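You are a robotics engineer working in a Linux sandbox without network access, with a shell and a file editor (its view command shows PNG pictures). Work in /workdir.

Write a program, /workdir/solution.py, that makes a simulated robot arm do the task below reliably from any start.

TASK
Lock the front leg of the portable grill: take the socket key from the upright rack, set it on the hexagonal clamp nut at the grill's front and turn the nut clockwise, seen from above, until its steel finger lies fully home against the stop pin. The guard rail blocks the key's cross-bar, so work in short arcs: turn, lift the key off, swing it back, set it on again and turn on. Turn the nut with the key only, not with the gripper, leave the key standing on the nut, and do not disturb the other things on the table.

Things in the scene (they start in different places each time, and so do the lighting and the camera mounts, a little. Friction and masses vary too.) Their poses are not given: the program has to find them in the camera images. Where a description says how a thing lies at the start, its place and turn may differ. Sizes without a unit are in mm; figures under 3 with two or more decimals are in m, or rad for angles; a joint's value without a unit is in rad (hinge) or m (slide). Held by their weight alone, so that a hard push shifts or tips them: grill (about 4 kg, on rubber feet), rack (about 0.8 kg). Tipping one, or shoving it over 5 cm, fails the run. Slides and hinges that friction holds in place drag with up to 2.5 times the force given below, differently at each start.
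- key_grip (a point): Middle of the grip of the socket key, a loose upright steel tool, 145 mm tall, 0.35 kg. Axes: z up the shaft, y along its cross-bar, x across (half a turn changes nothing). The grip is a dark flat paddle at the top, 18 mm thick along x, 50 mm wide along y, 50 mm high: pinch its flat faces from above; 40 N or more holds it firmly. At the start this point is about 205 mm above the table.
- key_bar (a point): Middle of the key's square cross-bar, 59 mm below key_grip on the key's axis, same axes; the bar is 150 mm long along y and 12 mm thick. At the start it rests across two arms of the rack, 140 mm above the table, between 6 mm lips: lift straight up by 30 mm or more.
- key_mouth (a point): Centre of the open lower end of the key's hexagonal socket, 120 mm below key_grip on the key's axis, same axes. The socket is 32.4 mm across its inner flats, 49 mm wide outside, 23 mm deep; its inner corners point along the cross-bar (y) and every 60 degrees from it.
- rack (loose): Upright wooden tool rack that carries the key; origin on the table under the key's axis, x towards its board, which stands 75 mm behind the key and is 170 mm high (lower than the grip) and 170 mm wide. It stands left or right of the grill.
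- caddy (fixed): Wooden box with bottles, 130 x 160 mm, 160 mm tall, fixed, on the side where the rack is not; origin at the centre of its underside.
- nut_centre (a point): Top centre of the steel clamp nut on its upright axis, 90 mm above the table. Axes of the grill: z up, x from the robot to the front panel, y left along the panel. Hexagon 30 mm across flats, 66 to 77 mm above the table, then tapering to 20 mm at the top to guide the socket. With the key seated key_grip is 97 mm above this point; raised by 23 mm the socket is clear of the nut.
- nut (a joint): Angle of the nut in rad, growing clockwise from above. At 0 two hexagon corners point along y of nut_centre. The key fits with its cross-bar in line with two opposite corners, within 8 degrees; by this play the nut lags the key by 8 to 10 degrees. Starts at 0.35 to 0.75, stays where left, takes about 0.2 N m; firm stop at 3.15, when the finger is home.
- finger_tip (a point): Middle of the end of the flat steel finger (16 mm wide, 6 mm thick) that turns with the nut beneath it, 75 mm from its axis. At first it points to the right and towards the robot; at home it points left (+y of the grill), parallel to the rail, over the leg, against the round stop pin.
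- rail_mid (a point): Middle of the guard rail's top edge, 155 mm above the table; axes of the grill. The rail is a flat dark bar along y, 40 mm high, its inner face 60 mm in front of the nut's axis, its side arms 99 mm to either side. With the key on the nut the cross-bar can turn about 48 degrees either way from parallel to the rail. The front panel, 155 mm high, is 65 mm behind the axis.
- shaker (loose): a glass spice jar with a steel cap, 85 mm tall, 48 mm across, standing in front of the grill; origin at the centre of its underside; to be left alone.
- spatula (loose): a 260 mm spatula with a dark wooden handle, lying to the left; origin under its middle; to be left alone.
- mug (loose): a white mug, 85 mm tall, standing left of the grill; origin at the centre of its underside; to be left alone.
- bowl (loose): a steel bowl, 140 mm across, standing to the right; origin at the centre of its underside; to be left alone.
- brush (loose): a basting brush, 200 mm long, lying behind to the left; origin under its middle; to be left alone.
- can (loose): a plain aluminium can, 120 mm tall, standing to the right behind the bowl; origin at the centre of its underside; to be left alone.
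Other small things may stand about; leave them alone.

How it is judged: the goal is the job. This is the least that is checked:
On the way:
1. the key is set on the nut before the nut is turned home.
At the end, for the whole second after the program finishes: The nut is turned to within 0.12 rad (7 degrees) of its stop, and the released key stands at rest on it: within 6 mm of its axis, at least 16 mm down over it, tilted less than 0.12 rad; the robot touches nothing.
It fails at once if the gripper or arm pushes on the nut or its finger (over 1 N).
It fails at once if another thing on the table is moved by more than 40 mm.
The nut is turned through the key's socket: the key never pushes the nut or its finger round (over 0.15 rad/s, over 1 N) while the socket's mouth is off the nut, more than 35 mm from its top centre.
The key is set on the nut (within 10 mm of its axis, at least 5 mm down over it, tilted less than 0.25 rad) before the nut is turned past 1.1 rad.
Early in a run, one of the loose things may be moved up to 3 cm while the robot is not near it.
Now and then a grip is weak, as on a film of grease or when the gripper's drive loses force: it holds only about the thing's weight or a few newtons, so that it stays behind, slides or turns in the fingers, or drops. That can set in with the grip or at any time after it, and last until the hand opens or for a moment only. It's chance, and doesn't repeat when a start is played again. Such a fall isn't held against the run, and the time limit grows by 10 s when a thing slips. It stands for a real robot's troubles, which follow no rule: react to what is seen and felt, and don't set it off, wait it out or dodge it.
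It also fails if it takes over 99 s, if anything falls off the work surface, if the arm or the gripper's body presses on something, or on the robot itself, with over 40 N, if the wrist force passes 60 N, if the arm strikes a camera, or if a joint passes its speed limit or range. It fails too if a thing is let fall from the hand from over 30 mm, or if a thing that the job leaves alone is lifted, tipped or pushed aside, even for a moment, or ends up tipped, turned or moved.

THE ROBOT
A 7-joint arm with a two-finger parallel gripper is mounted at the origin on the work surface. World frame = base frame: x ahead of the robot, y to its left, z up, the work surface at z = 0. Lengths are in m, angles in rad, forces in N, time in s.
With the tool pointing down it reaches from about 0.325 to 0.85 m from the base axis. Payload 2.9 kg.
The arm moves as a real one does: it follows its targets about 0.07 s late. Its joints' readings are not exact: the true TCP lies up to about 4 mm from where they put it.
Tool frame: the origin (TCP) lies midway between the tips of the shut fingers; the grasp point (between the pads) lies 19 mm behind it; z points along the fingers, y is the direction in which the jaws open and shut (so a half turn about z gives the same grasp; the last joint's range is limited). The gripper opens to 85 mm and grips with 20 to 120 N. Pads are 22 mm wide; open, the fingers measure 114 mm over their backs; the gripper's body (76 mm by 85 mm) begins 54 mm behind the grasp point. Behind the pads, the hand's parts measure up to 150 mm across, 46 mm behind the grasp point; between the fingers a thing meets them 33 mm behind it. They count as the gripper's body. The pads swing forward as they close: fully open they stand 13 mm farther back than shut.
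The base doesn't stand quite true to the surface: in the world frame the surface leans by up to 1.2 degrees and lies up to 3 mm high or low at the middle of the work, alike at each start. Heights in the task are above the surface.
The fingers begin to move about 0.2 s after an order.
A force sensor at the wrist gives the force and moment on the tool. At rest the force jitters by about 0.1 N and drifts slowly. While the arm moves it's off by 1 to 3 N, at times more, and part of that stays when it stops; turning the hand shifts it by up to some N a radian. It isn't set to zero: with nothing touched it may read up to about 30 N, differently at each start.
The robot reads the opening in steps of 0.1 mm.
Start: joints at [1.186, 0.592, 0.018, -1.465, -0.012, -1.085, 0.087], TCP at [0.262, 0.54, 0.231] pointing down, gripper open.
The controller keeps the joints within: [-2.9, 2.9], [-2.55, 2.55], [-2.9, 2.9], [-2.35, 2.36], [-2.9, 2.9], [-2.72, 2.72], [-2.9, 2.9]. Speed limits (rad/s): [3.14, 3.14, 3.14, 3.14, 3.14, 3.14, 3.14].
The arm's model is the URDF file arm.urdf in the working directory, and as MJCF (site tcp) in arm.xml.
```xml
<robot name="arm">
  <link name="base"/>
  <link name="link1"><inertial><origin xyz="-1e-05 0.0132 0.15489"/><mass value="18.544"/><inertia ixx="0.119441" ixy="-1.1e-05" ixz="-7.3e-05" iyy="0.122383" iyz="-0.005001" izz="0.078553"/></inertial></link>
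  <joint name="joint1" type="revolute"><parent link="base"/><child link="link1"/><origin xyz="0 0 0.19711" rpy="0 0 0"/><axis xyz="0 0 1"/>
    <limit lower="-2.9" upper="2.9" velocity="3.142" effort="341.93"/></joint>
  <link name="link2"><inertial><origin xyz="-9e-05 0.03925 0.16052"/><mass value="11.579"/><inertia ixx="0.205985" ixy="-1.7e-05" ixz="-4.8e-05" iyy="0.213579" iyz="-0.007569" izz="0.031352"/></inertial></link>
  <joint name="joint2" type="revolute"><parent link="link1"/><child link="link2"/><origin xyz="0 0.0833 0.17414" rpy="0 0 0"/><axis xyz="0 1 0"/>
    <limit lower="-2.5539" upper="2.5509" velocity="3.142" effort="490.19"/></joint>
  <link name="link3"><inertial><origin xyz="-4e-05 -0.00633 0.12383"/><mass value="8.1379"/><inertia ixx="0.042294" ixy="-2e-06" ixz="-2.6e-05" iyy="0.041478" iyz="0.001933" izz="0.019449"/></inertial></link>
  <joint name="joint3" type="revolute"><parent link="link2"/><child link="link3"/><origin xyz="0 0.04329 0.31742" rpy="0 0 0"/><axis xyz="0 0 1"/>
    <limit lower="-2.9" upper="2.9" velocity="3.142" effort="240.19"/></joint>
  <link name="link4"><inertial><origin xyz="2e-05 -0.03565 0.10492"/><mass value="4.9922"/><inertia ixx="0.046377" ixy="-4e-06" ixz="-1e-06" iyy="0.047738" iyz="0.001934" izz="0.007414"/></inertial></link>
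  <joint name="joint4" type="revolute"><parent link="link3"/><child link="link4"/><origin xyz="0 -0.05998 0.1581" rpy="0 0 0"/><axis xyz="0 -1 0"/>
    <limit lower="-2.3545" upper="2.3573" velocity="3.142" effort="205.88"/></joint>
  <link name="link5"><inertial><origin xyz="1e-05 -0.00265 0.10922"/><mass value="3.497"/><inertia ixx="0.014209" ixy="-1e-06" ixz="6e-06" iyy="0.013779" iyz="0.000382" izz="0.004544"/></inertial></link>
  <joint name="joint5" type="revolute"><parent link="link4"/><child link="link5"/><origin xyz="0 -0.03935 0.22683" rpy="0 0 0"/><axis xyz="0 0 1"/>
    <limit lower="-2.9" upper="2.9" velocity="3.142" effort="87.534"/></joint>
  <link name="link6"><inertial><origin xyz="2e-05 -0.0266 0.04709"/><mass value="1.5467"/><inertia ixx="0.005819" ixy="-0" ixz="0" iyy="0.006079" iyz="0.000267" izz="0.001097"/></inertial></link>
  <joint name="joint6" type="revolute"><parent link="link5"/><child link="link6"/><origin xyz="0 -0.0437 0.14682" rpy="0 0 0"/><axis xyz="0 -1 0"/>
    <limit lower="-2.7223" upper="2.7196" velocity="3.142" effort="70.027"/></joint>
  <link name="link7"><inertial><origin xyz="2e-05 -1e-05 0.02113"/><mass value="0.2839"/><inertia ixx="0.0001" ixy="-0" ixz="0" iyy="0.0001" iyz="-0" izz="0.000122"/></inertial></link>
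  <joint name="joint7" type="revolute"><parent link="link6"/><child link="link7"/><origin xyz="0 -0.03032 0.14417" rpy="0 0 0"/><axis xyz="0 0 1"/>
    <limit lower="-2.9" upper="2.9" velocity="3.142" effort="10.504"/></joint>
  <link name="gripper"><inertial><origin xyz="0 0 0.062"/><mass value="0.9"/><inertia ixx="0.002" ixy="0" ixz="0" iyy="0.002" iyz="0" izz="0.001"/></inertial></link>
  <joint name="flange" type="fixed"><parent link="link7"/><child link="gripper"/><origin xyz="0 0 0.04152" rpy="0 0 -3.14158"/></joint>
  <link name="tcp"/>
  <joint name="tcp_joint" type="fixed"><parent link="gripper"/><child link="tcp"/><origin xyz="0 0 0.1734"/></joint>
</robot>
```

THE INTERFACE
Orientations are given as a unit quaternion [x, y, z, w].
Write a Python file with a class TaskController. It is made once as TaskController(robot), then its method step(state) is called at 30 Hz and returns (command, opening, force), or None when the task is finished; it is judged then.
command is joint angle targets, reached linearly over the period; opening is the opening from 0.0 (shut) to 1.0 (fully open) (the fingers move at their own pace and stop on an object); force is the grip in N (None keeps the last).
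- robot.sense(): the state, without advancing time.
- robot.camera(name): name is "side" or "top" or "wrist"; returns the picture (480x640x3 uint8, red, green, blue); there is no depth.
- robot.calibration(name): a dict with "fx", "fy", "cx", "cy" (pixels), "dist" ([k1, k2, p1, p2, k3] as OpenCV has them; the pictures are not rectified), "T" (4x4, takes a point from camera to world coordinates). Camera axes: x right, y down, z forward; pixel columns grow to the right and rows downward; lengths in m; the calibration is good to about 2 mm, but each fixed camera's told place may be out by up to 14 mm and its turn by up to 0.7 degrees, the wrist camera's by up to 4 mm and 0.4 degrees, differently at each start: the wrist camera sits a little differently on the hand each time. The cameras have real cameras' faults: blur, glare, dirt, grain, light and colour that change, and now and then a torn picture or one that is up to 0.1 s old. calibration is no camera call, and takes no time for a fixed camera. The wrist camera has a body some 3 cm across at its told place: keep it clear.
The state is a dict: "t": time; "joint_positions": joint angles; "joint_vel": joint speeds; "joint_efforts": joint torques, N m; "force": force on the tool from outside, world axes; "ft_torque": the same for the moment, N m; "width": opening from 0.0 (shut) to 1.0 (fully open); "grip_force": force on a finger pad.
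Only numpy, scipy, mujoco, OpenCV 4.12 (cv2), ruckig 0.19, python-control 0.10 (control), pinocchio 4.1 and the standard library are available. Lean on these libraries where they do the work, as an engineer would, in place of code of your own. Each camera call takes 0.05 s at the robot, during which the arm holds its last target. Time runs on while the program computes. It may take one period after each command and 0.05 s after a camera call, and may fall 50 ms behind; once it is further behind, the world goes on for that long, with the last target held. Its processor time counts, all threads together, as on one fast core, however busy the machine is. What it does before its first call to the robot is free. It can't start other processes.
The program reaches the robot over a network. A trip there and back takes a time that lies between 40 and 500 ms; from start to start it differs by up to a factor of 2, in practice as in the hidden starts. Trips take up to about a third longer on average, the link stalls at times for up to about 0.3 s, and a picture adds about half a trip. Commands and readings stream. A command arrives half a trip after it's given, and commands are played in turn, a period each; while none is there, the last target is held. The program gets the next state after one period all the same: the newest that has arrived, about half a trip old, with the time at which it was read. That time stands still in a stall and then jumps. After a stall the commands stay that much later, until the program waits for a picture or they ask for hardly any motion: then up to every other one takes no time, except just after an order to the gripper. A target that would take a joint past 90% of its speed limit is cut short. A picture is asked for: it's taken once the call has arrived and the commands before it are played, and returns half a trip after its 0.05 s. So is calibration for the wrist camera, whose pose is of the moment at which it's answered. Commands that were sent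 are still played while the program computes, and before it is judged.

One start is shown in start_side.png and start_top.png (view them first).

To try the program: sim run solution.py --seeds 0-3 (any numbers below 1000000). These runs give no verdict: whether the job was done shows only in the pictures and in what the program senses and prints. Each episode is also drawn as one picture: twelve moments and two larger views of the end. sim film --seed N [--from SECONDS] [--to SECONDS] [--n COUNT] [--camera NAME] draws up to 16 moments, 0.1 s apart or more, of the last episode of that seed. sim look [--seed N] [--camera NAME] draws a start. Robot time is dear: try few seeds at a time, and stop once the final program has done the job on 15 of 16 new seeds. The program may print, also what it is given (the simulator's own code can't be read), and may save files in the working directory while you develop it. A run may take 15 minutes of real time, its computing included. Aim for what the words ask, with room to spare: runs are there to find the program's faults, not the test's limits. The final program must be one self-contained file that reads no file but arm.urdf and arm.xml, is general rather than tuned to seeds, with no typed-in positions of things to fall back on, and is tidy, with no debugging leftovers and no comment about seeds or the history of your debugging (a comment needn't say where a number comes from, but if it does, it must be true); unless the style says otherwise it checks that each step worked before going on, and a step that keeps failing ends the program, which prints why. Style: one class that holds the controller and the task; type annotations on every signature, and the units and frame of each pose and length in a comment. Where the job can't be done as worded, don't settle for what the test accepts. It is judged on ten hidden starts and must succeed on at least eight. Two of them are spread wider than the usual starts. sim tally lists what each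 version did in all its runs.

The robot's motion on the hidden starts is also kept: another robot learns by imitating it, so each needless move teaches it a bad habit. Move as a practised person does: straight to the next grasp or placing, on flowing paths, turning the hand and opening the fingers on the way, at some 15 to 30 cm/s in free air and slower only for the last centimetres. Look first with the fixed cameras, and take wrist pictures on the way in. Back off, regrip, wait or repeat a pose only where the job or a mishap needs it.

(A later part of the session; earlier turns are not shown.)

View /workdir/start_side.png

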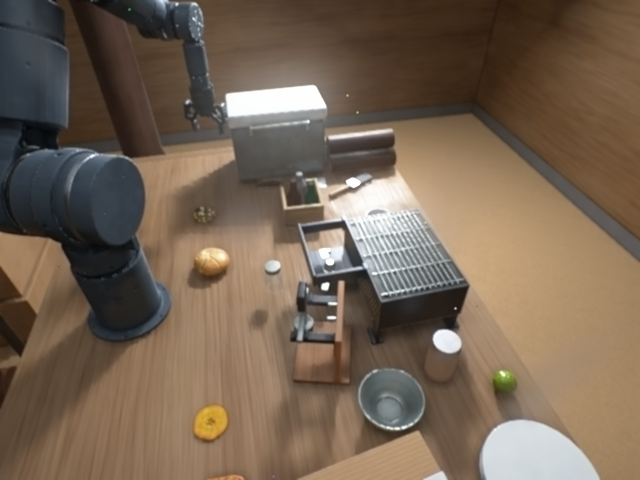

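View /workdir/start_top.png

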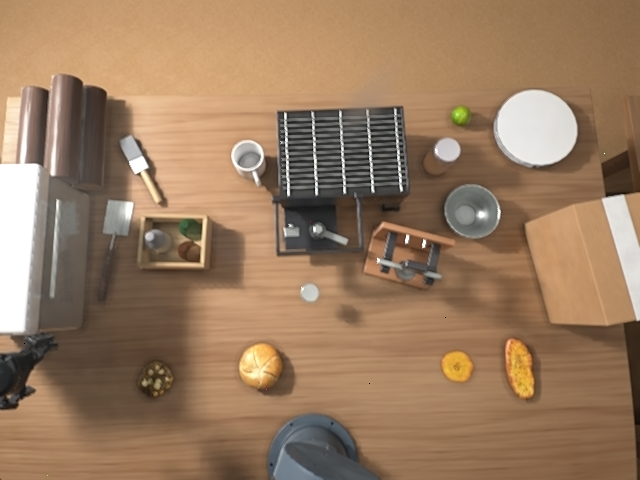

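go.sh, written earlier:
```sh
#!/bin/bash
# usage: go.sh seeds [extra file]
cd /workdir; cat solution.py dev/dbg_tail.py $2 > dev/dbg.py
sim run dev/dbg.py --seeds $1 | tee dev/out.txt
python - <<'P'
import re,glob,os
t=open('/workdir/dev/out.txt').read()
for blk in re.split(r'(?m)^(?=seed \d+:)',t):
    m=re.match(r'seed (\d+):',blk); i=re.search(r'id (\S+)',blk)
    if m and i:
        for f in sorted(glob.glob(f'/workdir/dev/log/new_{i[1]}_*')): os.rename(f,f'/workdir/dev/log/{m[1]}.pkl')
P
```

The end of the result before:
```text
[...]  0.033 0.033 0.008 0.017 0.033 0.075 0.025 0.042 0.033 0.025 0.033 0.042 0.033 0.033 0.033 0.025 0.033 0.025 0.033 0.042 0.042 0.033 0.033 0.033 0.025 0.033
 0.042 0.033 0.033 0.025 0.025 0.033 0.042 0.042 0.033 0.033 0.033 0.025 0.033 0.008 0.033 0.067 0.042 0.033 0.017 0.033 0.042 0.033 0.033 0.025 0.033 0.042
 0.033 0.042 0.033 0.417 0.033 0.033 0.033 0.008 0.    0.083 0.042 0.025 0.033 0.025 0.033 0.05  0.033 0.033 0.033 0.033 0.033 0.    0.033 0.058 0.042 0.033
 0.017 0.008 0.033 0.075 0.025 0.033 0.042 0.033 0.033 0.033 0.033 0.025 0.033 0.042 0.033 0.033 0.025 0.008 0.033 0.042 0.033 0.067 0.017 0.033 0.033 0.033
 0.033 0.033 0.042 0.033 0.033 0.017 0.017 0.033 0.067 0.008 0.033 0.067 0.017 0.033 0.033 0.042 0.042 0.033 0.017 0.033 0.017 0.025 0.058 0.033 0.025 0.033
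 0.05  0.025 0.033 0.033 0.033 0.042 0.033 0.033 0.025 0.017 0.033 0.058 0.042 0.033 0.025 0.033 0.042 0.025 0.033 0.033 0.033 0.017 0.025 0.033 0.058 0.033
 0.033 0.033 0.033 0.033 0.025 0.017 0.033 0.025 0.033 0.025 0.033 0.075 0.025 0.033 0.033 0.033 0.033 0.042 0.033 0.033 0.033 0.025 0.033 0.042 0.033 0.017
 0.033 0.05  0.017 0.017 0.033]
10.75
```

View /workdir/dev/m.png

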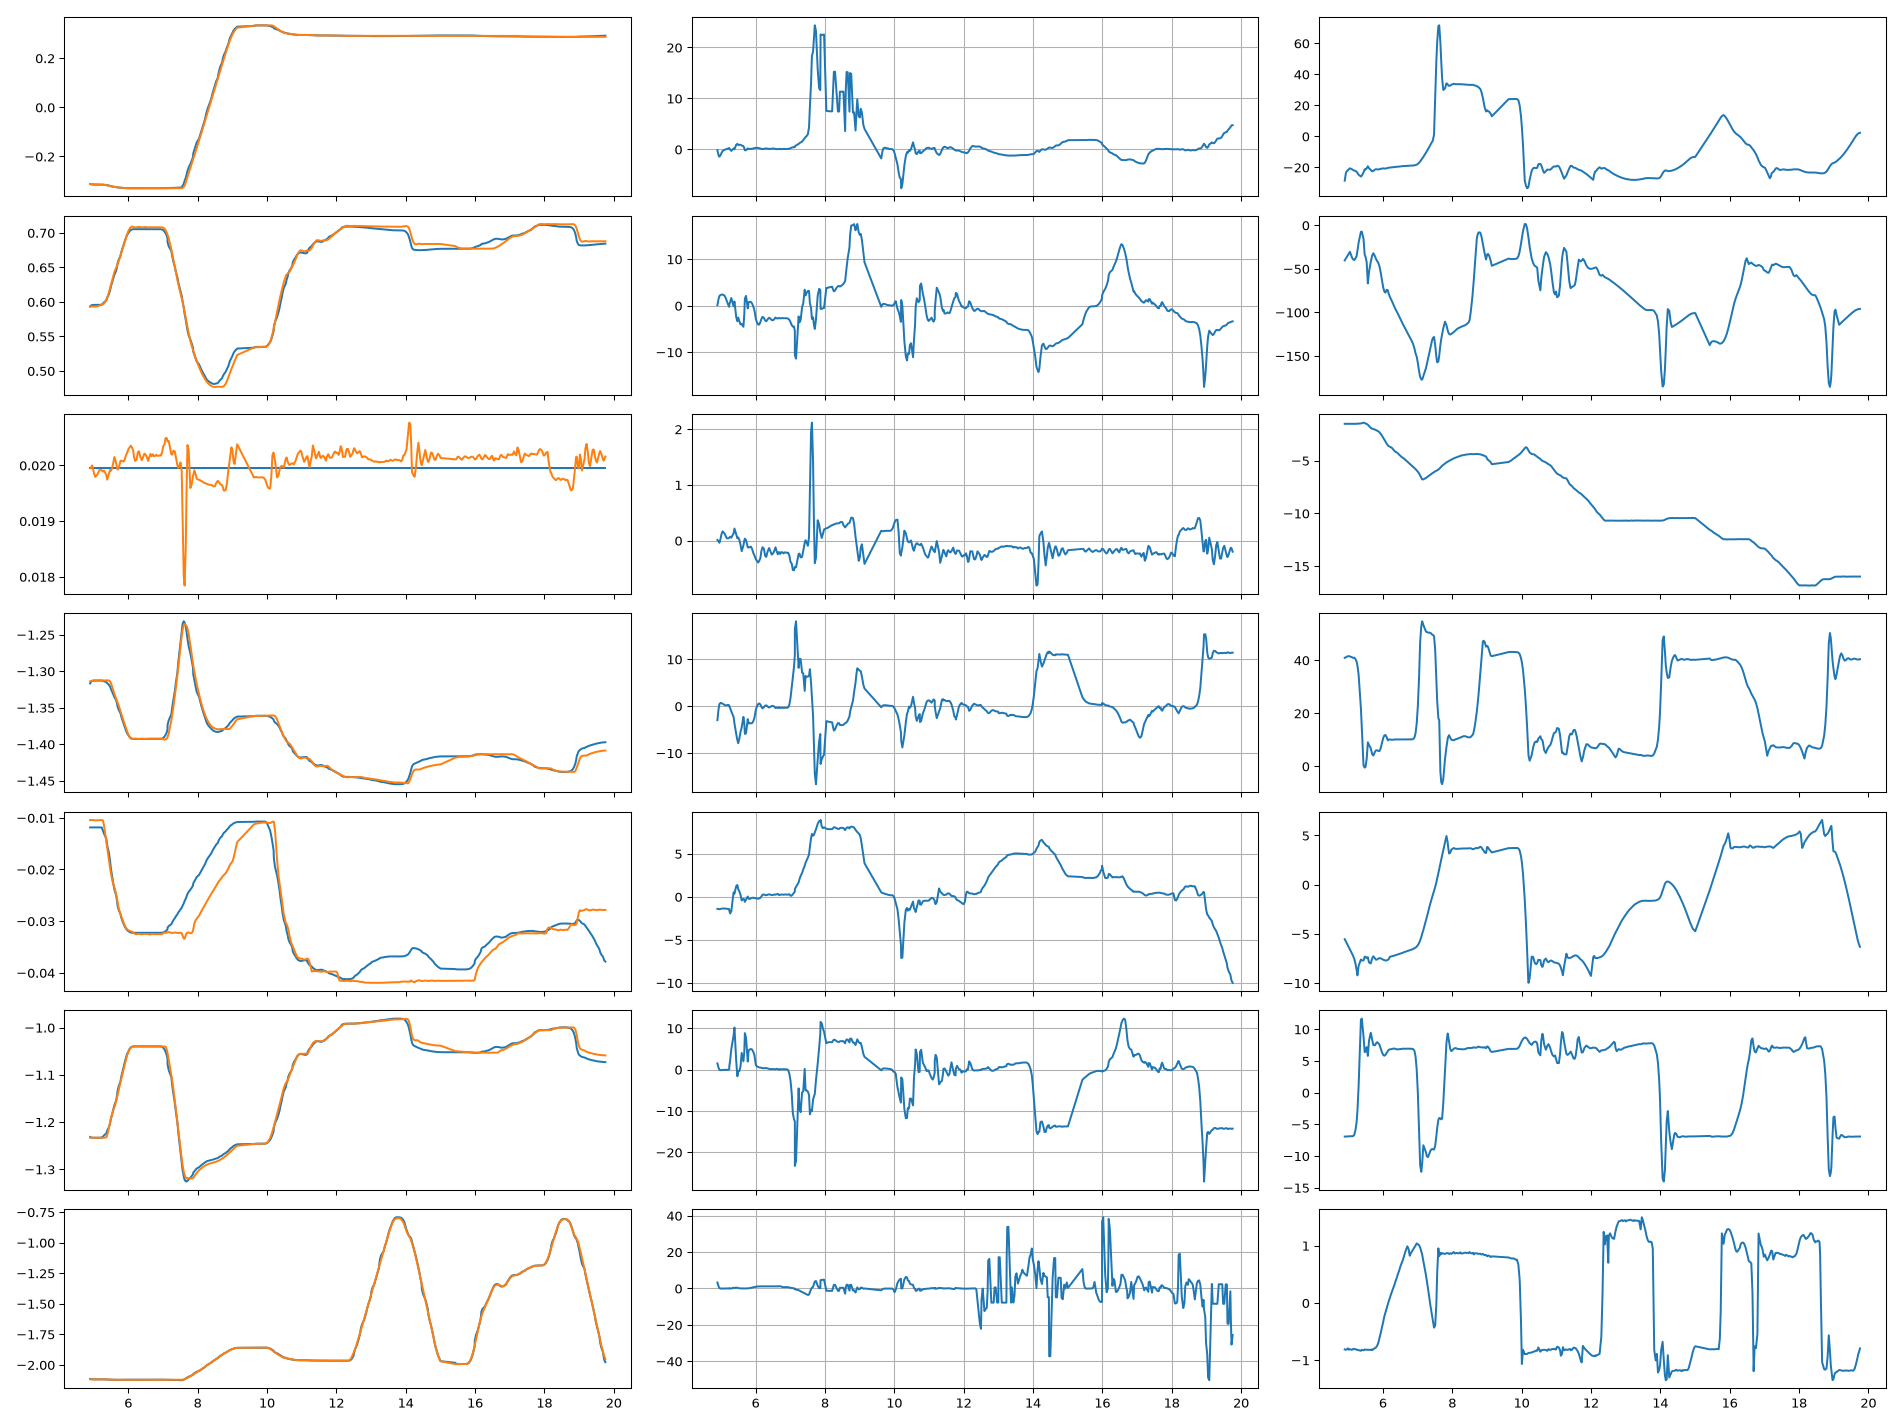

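```bash
cd /workdir/dev; cat > id.py <<'E'
from common import *
import matplotlib; matplotlib.use('Agg'); import matplotlib.pyplot as plt
from scipy.optimize import least_squares
L=pickle.load(open('log/1.pkl','rb')); g=L['log']; t=np.array([e['st']['t'] for e in g]); Q=np.array([e['st']['joint_positions'] for e in g]); V=np.array([e['st']['joint_vel'] for e in g]); C=np.array([e['q'] for e in g]); E=np.array([e['st']['joint_efforts'] for e in g])
def grav(q): dd.qpos[:]=q; dd.qvel[:]=0; mujoco.mj_forward(m,dd); return dd.qfrc_bias.copy()
E=E-np.array([grav(q) for q in Q])
cuts=[0]+[i for i in range(1,len(g)) if g[i-1]['ph'].endswith('view/_wait') and not g[i]['ph'].endswith('_wait')]+[len(g)]
R=np.zeros_like(Q); VR=R.copy()
for a,b in zip(cuts[:-1],cuts[1:]):
    n=np.arange(b-a)/30; f=lambda t0,tt:np.array([np.interp(tt,t0+n,C[a:b,j]) for j in range(7)]).T
    t0=min(t[a]+np.arange(0,1.2,.004),key=lambda t0:np.abs(f(t0,t[a:b])-Q[a:b]).sum(1).mean()); R[a:b]=f(t0,t[a:b]); VR[a:b]=(f(t0,t[a:b]+.02)-f(t0,t[a:b]-.02))/.04; print(a,b,t0-t[a],np.abs(R-Q)[a:b,6].mean())
e=R-Q; dt=np.r_[0,np.diff(t)]; vm=np.abs(VR).max(1)
f,ax=plt.subplots(7,1,figsize=(20,16))
k=t>9.7
for name,gate in dict(hard=lambda v0:1/(1+np.exp(np.clip((vm-v0)/.02,-50,50))),lor=lambda v0:1/(1+(vm/v0)**2),gau=lambda v0:np.exp(-(vm/v0)**2),lin=lambda v0:np.clip(1-vm/v0,0,1)).items():
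  for v0 in (.1,.2,.3,.4,.5,.7,1.):
    o=[];ps=[]
    for j in range(6):
        I=np.cumsum(gate(v0)*(e[:,j]+np.roll(e[:,j],1))/2*dt); A=np.c_[e[:,j],I,VR[:,j]-V[:,j]]; s=8
        dA=A[s:]-A[:-s]; dE=E[s:,j]-E[:-s,j]; kk=k[s:]&(t[s:]-t[:-s]<.4)
        p=np.linalg.lstsq(dA[kk],dE[kk],rcond=None)[0]; o.append(np.std((dA@p-dE)[kk])/np.std(dE[kk])); ps.append((round(p[0]),round(p[0]/p[1],2)))
    print(name,v0,np.round(o,2),ps)
for j in range(7): ax[j].plot(t,E[:,j]); ax[j].grid()
plt.tight_layout(); plt.savefig('m.png',dpi=90)
E
python id.py
```

View /workdir/dev/m.png

```text
0 113 1.08 0.005653602040927063
113 241 0.7720000000000002 0.0018393881293262589
241 403 0.8079999999999998 0.003296766930896826
403 535 0.7400000000000002 0.0023452894117299643
535 668 0.8039999999999985 0.00773278908660792
668 806 0.8120000000000012 0.013320392004528852
806 942 0.7759999999999998 0.00584735650616716
942 1073 0.7319999999999993 0.0026614360889046437
1073 1203 0.804000000000002 0.016145041377475036
1203 1385 0.7359999999999971 0.006236584121398648
hard 0.1 [0.59 0.49 0.62 0.4  0.49 0.43] [(4342, np.float64(0.21)), (5783, np.float64(0.21)), (867, np.float64(0.07)), (2780, np.float64(0.17)), (1034, np.float64(0.34)), (872, np.float64(0.17))]
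hard 0.2 [0.5  0.46 0.63 0.36 0.46 0.42] [(4524, np.float64(0.26)), (5852, np.float64(0.26)), (880, np.float64(0.08)), (2847, np.float64(0.22)), (1054, np.float64(0.41)), (879, np.float64(0.25))]
hard 0.3 [0.46 0.44 0.65 0.33 0.44 0.42] [(4616, np.float64(0.3)), (5745, np.float64(0.29)), (924, np.float64(0.1)), (2786, np.float64(0.24)), (1062, np.float64(0.45)), (853, np.float64(0.29))]
hard 0.4 [0.49 0.46 0.67 0.36 0.44 0.42] [(4544, np.float64(0.34)), (5440, np.float64(0.33)), (1020, np.float64(0.12)), (2551, np.float64(0.28)), (1053, np.float64(0.54)), (794, np.float64(0.33))]
hard 0.5 [0.5  0.47 0.68 0.38 0.45 0.43] [(4470, np.float64(0.37)), (5353, np.float64(0.36)), (1039, np.float64(0.13)), (2484, np.float64(0.31)), (1050, np.float64(0.59)), (782, np.float64(0.37))]
hard 0.7 [0.54 0.49 0.71 0.42 0.47 0.44] [(4311, np.float64(0.44)), (5139, np.float64(0.41)), (1077, np.float64(0.16)), (2395, np.float64(0.4)), (1024, np.float64(0.75)), (764, np.float64(0.45))]
hard 1.0 [0.6  0.51 0.81 0.45 0.5  0.45] [(3963, np.float64(0.56)), (4856, np.float64(0.53)), (1047, np.float64(0.24)), (2239, np.float64(0.49)), (959, np.float64(1.17)), (720, np.float64(0.54))]
lor 0.1 [0.55 0.47 0.65 0.38 0.48 0.42] [(4419, np.float64(0.21)), (5736, np.float64(0.21)), (903, np.float64(0.07)), (2742, np.float64(0.16)), (1034, np.float64(0.35)), (858, np.float64(0.17))]
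lor 0.2 [0.51 0.46 0.65 0.37 0.46 0.42] [(4430, np.float64(0.26)), (5611, np.float64(0.25)), (937, np.float64(0.09)), (2653, np.float64(0.21)), (1037, np.float64(0.42)), (830, np.float64(0.23))]
lor 0.3 [0.51 0.46 0.66 0.38 0.45 0.42] [(4359, np.float64(0.3)), (5473, np.float64(0.29)), (971, np.float64(0.11)), (2542, np.float64(0.25)), (1024, np.float64(0.49)), (802, np.float64(0.29))]
lor 0.4 [0.52 0.47 0.68 0.39 0.46 0.43] [(4266, np.float64(0.33)), (5370, np.float64(0.33)), (996, np.float64(0.12)), (2453, np.float64(0.29)), (1008, np.float64(0.56)), (781, np.float64(0.34))]
lor 0.5 [0.53 0.48 0.7  0.41 0.46 0.44] [(4173, np.float64(0.36)), (5303, np.float64(0.37)), (1011, np.float64(0.13)), (2387, np.float64(0.34)), (993, np.float64(0.63)), (767, np.float64(0.39))]
lor 0.7 [0.55 0.5  0.74 0.44 0.48 0.45] [(4013, np.float64(0.41)), (5242, np.float64(0.46)), (1026, np.float64(0.16)), (2310, np.float64(0.43)), (968, np.float64(0.77)), (752, np.float64(0.5))]
lor 1.0 [0.58 0.52 0.78 0.47 0.49 0.47] [(3850, np.float64(0.47)), (5234, np.float64(0.6)), (1029, np.float64(0.19)), (2267, np.float64(0.6)), (946, np.float64(0.97)), (745, np.float64(0.68))]
gau 0.1 [0.6  0.49 0.65 0.4  0.5  0.44] [(4343, np.float64(0.2)), (5779, np.float64(0.2)), (880, np.float64(0.06)), (2768, np.float64(0.15)), (1027, np.float64(0.34)), (871, np.float64(0.16))]
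gau 0.2 [0.52 0.46 0.63 0.36 0.47 0.42] [(4504, np.float64(0.24)), (5806, np.float64(0.23)), (891, np.float64(0.08)), (2813, np.float64(0.19)), (1050, np.float64(0.38)), (871, np.float64(0.21))]
gau 0.3 [0.49 0.45 0.64 0.35 0.45 0.41] [(4544, np.float64(0.27)), (5681, np.float64(0.26)), (934, np.float64(0.09)), (2725, np.float64(0.22)), (1056, np.float64(0.43)), (844, np.float64(0.25))]
gau 0.4 [0.49 0.45 0.66 0.36 0.45 0.42] [(4514, np.float64(0.3)), (5529, np.float64(0.29)), (974, np.float64(0.1)), (2625, np.float64(0.25)), (1052, np.float64(0.48)), (817, np.float64(0.28))]
gau 0.5 [0.5  0.46 0.67 0.37 0.45 0.42] [(4451, np.float64(0.33)), (5391, np.float64(0.31)), (1004, np.float64(0.12)), (2538, np.float64(0.28)), (1042, np.float64(0.53)), (796, np.float64(0.31))]
gau 0.7 [0.53 0.48 0.7  0.4  0.46 0.43] [(4273, np.float64(0.38)), (5206, np.float64(0.37)), (1034, np.float64(0.14)), (2404, np.float64(0.33)), (1011, np.float64(0.65)), (765, np.float64(0.38))]
gau 1.0 [0.56 0.5  0.75 0.44 0.48 0.45] [(4002, np.float64(0.44)), (5156, np.float64(0.48)), (1037, np.float64(0.17)), (2289, np.float64(0.44)), (967, np.float64(0.84)), (745, np.float64(0.51))]
lin 0.1 [0.64 0.52 0.71 0.44 0.53 0.45] [(4271, np.float64(0.18)), (5741, np.float64(0.17)), (905, np.float64(0.06)), (2685, np.float64(0.12)), (1006, np.float64(0.32)), (855, np.float64(0.12))]
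lin 0.2 [0.58 0.49 0.65 0.39 0.49 0.43] [(4382, np.float64(0.2)), (5808, np.float64(0.2)), (883, np.float64(0.07)), (2795, np.float64(0.15)), (1033, np.float64(0.33)), (875, np.float64(0.16))]
lin 0.3 [0.53 0.47 0.64 0.37 0.47 0.42] [(4501, np.float64(0.22)), (5844, np.float64(0.22)), (885, np.float64(0.07)), (2836, np.float64(0.18)), (1045, np.float64(0.36)), (878, np.float64(0.19))]
lin 0.4 [0.5  0.45 0.65 0.35 0.46 0.42] [(4546, np.float64(0.24)), (5760, np.float64(0.23)), (913, np.float64(0.08)), (2776, np.float64(0.19)), (1051, np.float64(0.38)), (858, np.float64(0.21))]
lin 0.5 [0.5  0.45 0.65 0.35 0.45 0.41] [(4548, np.float64(0.26)), (5663, np.float64(0.25)), (944, np.float64(0.09)), (2705, np.float64(0.21)), (1054, np.float64(0.41)), (838, np.float64(0.23))]
lin 0.7 [0.5  0.46 0.66 0.36 0.45 0.42] [(4498, np.float64(0.29)), (5497, np.float64(0.28)), (983, np.float64(0.1)), (2597, np.float64(0.24)), (1050, np.float64(0.47)), (811, np.float64(0.27))]
lin 1.0 [0.52 0.47 0.69 0.39 0.46 0.43] [(4381, np.float64(0.34)), (5273, np.float64(0.32)), (1033, np.float64(0.12)), (2464, np.float64(0.29)), (1031, np.float64(0.57)), (778, np.float64(0.33))]
```

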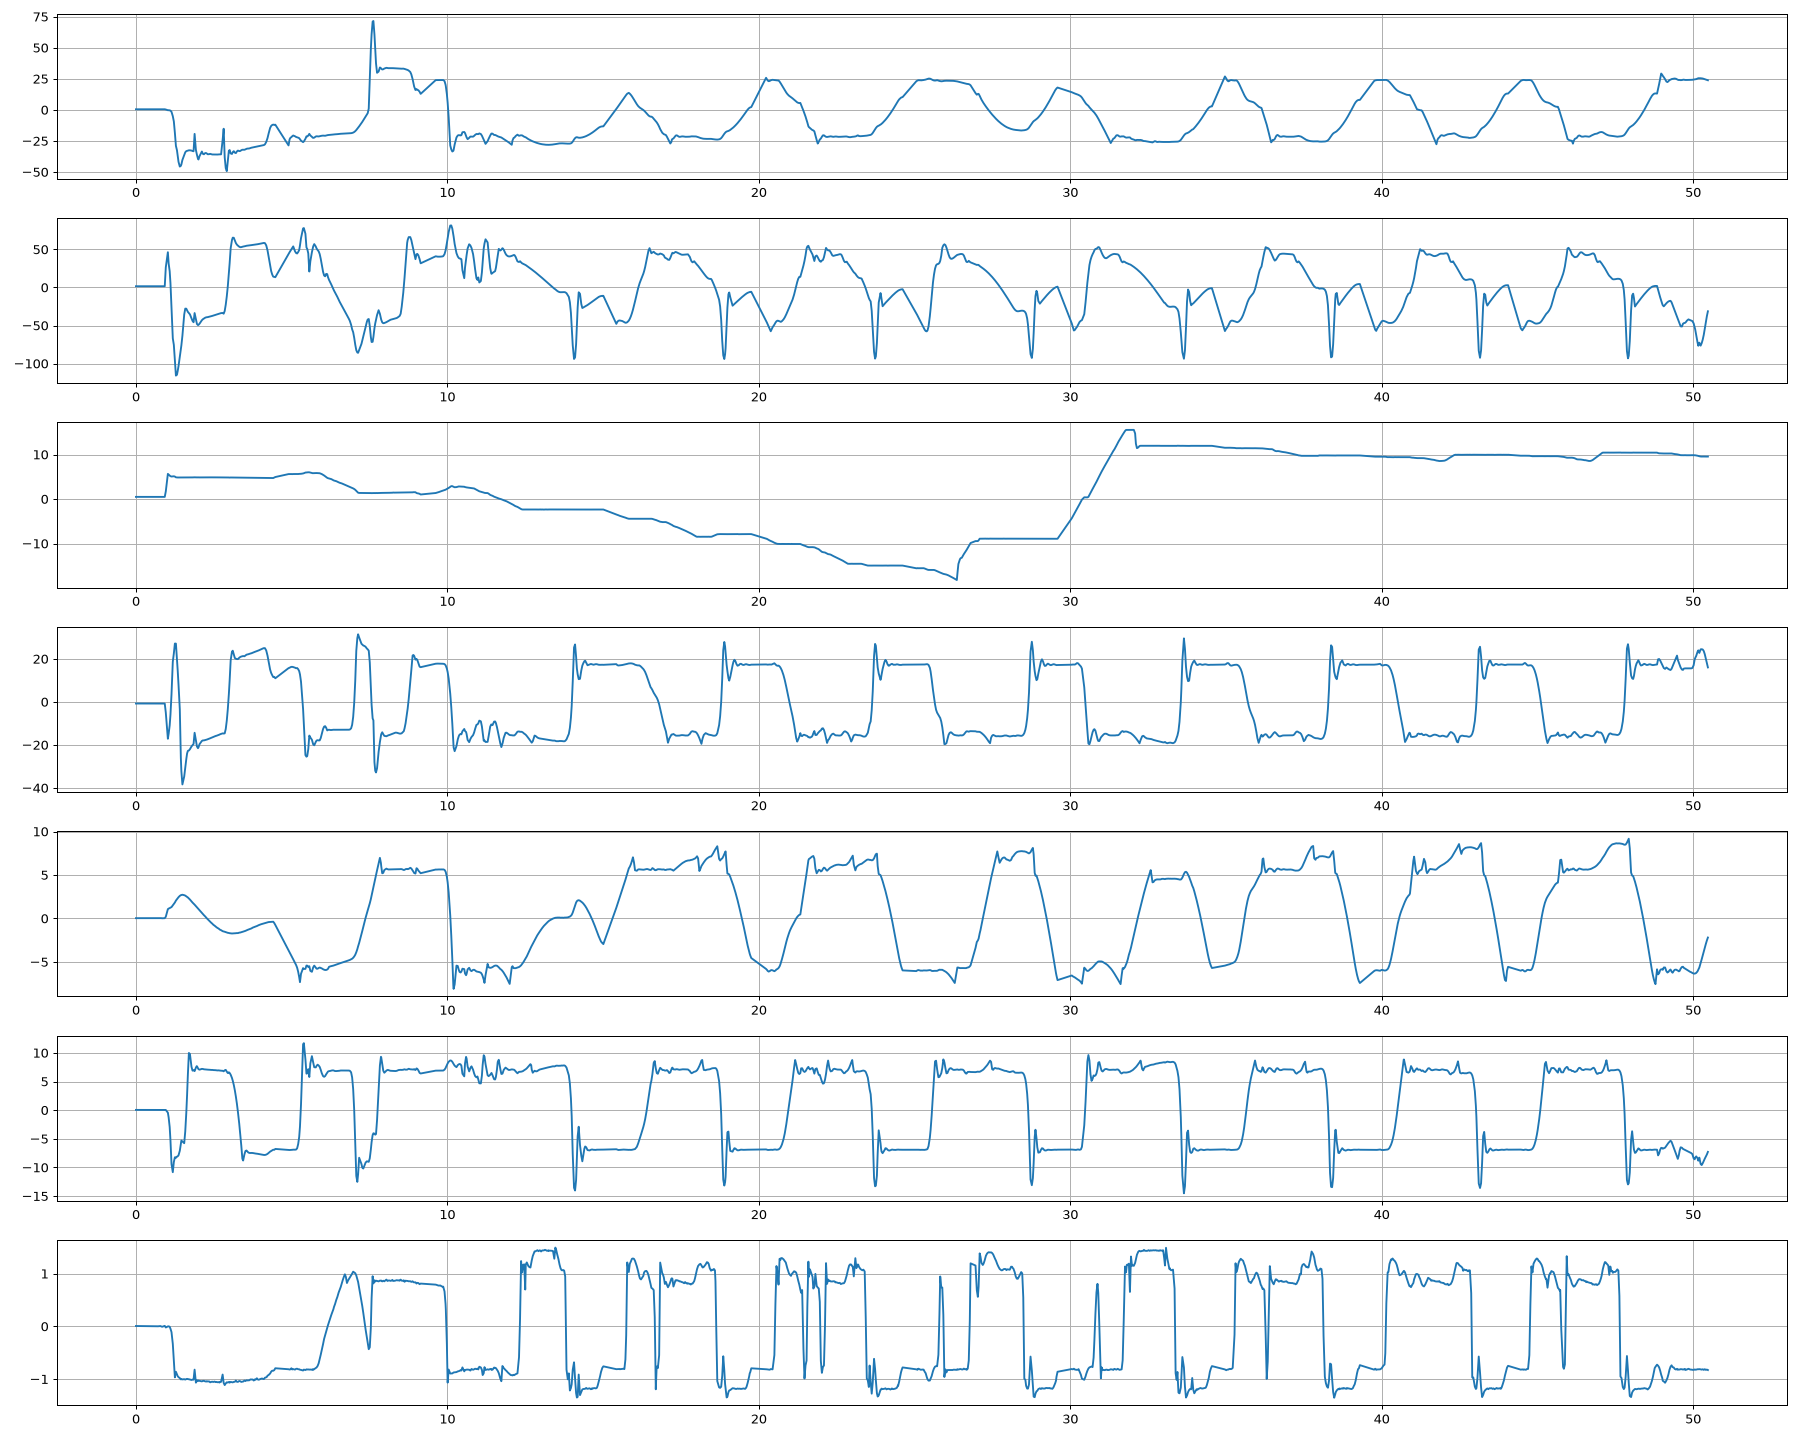

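```bash
cd /workdir; python - <<'E'
s=open('solution.py').read()
def rep(a,b):
    global s
    assert s.count(a)==1,(s.count(a),a); s=s.replace(a,b)
def between(a,b,new):
    global s
    i=s.index(a); j=s.index(b,i); s=s[:i]+new+s[j:]
rep("from scipy.spatial","from scipy.ndimage import gaussian_filter1d\nfrom scipy.spatial")
rep("CLEAR = NUT_TOP + 0.008 ","CLEAR = NUT_TOP + 0.012 ")
rep("GRIP_FORCE = 70.0","""# The servos, as identified from logged runs: friction holds each joint back by FRICTION_LAG (rad)
# until an integrator, which works only while all joints are slow, has taken the friction up.
FRICTION_LAG = np.array([4.0, 5.0, 0.0, 5.5, 4.2, 7.0, 0.0]) / 1000
INTEGRATOR_TIME = 0.27              # s
INTEGRATOR_SPEED = 0.3              # rad/s

GRIP_FORCE = 70.0""")
rep("        self.opening = 1.0\n","""        self.lead = np.zeros(7)              # added to them against friction (rad)
        self.taken_up = np.zeros(7)          # the integrators' share of FRICTION_LAG (rad)
        self.opening = 1.0
""")
rep("""        self.state = state
        try:""","""        self.state = state
        before = self.joints if self.joints.any() else np.array(state["joint_positions"])
        try:""")
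rep("""        return self.joints.copy(), self.opening, GRIP_FORCE
""","""        self._lead_friction((self.joints - before) / PERIOD)
        return self.joints + self.lead, self.opening, GRIP_FORCE
""")
rep("    def _move(self,",'''    def _lead_friction(self, speeds: Array) -> None:
        """Lead each moving joint (speeds in rad/s) by what friction would hold it back."""
        wanted = (FRICTION_LAG * np.sign(speeds) - self.taken_up) * np.minimum(abs(speeds) / 0.015, 1.0)
        self.lead += 0.5 * (wanted - self.lead)
        if abs(speeds).max() < INTEGRATOR_SPEED:
            self.taken_up += self.lead * PERIOD / INTEGRATOR_TIME

    @staticmethod
    def _timing(length: float, speed: float, slow: tuple[float, float]) -> Array:
        """Distances (m) along a path, one per period; slow is its last part's length and speed."""
        slow_from = length - slow[0]
        if slow[0] == 0.0:
            legs = [(length, 0.0, speed)]
        elif slow_from > 0.003:
            legs = [(slow_from, slow[1], speed), (length, 0.0, slow[1])]
        else:
            legs = [(length, 0.0, slow[1])]
        planner, leg, trajectory = ruckig.Ruckig(1), ruckig.InputParameter(1), ruckig.Trajectory(1)
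        leg.max_acceleration, leg.max_jerk = [0.8], [20.0]
        distances, time = [0.0], PERIOD
        for end, end_speed, top_speed in legs:
            leg.target_position, leg.target_velocity, leg.max_velocity = [end], [end_speed], [top_speed]
            planner.calculate(leg, trajectory)
            while time < trajectory.duration:
                distances.append(trajectory.at_time(time)[0][0])
                time += PERIOD
            time -= trajectory.duration
            leg.current_position, leg.current_velocity = [end], [end_speed]
        return np.array(distances + [length])

    def _move(self,''')
between("        timing, now, then =","            if comply:",'''        distances = np.pad(self._timing(lengths[-1], speed, slow), 3, mode="edge")
        samples = np.array([np.interp(distances, lengths, axis) for axis in path.T]).T
        samples = gaussian_filter1d(samples, 1.6, axis=0, mode="nearest", radius=3)[1:]

        give = np.zeros(3)                   # m, world frame
        for pose in start @ self._matrix(samples):
            if guard is not None and guard():
                return False
''')
between("    def _turned(","    def _reachable",'''    def _turned(self, angle: float, lift: float = 0.0) -> Array:
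        """The key's present pose, turned clockwise (rad) and raised (m) along the tool's axis.

        The pads centre the key across the jaws, so the turn's axis is only moved along them, to
        where the mouth is; it is then mostly the last joint alone that moves.
        """
        axis = self.grasp @ self._shift(y=self.held[0, 3])
        return (self._tcp(self.joints) @ axis @ self._shift(z=lift, yaw=-angle)
                @ np.linalg.inv(axis) @ self.held)

''')
between("        yield from self._move([self._turned(-LAG, 0.002)","        return False",'''        yield from self._move([self._turned(-LAG, lift * 0.65), self._turned(-LAG - 0.15, lift),
                               self._turned(back, lift)], TURN * 1.3)
''')
rep("view[\"tcp\"] @ self.held, (0.002, 0.02), (6, 4, 2, 2))","view[\"tcp\"] @ self.held, (0.002, (0.01, 0.002, 0.004)), (6, 4, 2, 2))")
rep("range(8):\n            yield from self._look","range(4):\n            yield from self._look")
open('solution.py','w').write(s)
E
dev/go.sh 1; python dev/an.py 1; cd dev; python an2.py 1 4.5 30 | tail -1
```

View /workdir/dev/plot1.png

```text
seed 1: ran (32.95 s, 0.22 s of it while the program computed)
  peaks (forces smoothed over 0.04 s; joint_speed as a share of its limit): {'wrist_N': 11.51, 'joint_speed': 0.44}
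  printed:
    id 0.321819
seed 1 drawn, picture: /workdir/pics/film_6_1.png
1 run
== seed 1
1 t=5.0 pads   m=0.86 n=42 d=[-0.6 -0.6  0.8  0.  -0.  -0. ] abs=[-1.6 -2.6 -2.2  0.  -0.  -0. ]
1 t=5.0 rack   m=0.70 n=174 d=[-1.3 -1.1  1.1 -0.7  0.1  0. ] abs=[ 587.6 -249.9    1.1   -0.7    0.1   14.5]
1 t=5.0 key    m=0.76 n=108 d=[-0.4 -0.6 -0.7 -0.2  0.2 -0.2] abs=[  3.  -20.9 -95.4  -0.9   0.3  -0.1]
2 t=9.9 key    m=0.60 n=63 d=[ 0.9  0.   0.7  0.1 -0.  -0. ] abs=[ 0.9  0.   0.7  0.1 -0.  -0. ]
2 t=9.9 grill  m=0.82 n=195 d=[ 0.3 -0.9 -1.6 -1.4 -0.3  1. ] abs=[612.2 130.5  -1.6  -1.3  -0.4   9.3]
2 t=9.9 finger m=0.81 n=31 d=[ 0.   0.  -0.   0.   0.   1.2] abs=[612.2 130.5  -1.6  -1.2  -0.7 -19.3]
3 t=15.4 key    m=0.57 n=63 d=[ 0.1  0.2  0.4  0.  -0.  -0.1] abs=[ 1.   0.2  1.2  0.2 -0.  -0.1]
3 t=15.4 grill  m=0.91 n=192 d=[0.4 0.5 0.2 0.  0.3 0.2] abs=[612.5 131.1  -1.4  -1.4  -0.1   9.6]
3 t=15.4 finger m=0.73 n=41 d=[ 0.  0.  0. -0.  0. -0.] abs=[612.5 131.1  -1.4  -1.   -1.  -67.3]
4 t=20.1 key    m=0.52 n=63 d=[ 0.1 -0.1  0.1 -0.1 -0.  -0. ] abs=[ 1.1  0.1  1.2  0.1 -0.  -0.1]
4 t=20.1 grill  m=0.89 n=192 d=[-0. -0.  0. -0.  0. -0.] abs=[612.5 131.1  -1.4  -1.4  -0.1   9.6]
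4 t=20.1 finger m=0.83 n=42 d=[ 0.   0.   0.  -0.   0.  -0.5] abs=[612.5 131.1  -1.4  -1.   -1.  -68.8]
5 t=25.3 key    m=0.63 n=63 d=[ 0.4 -0.2  0.1 -0.1 -0.  -0.1] abs=[ 1.5 -0.1  1.3 -0.1 -0.  -0.2]
5 t=25.3 grill  m=0.92 n=192 d=[-0.1  0.   0.   0.   0.   0. ] abs=[612.5 131.1  -1.3  -1.4  -0.1   9.6]
5 t=25.3 finger m=0.77 n=39 d=[ 0.   0.   0.  -0.   0.   0.2] abs=[ 612.5  131.1   -1.3   -0.5   -1.6 -127.7]
cpu [0.28, 0.05, 0.06, 0.05, 0.06, 0.06]
10.75
```

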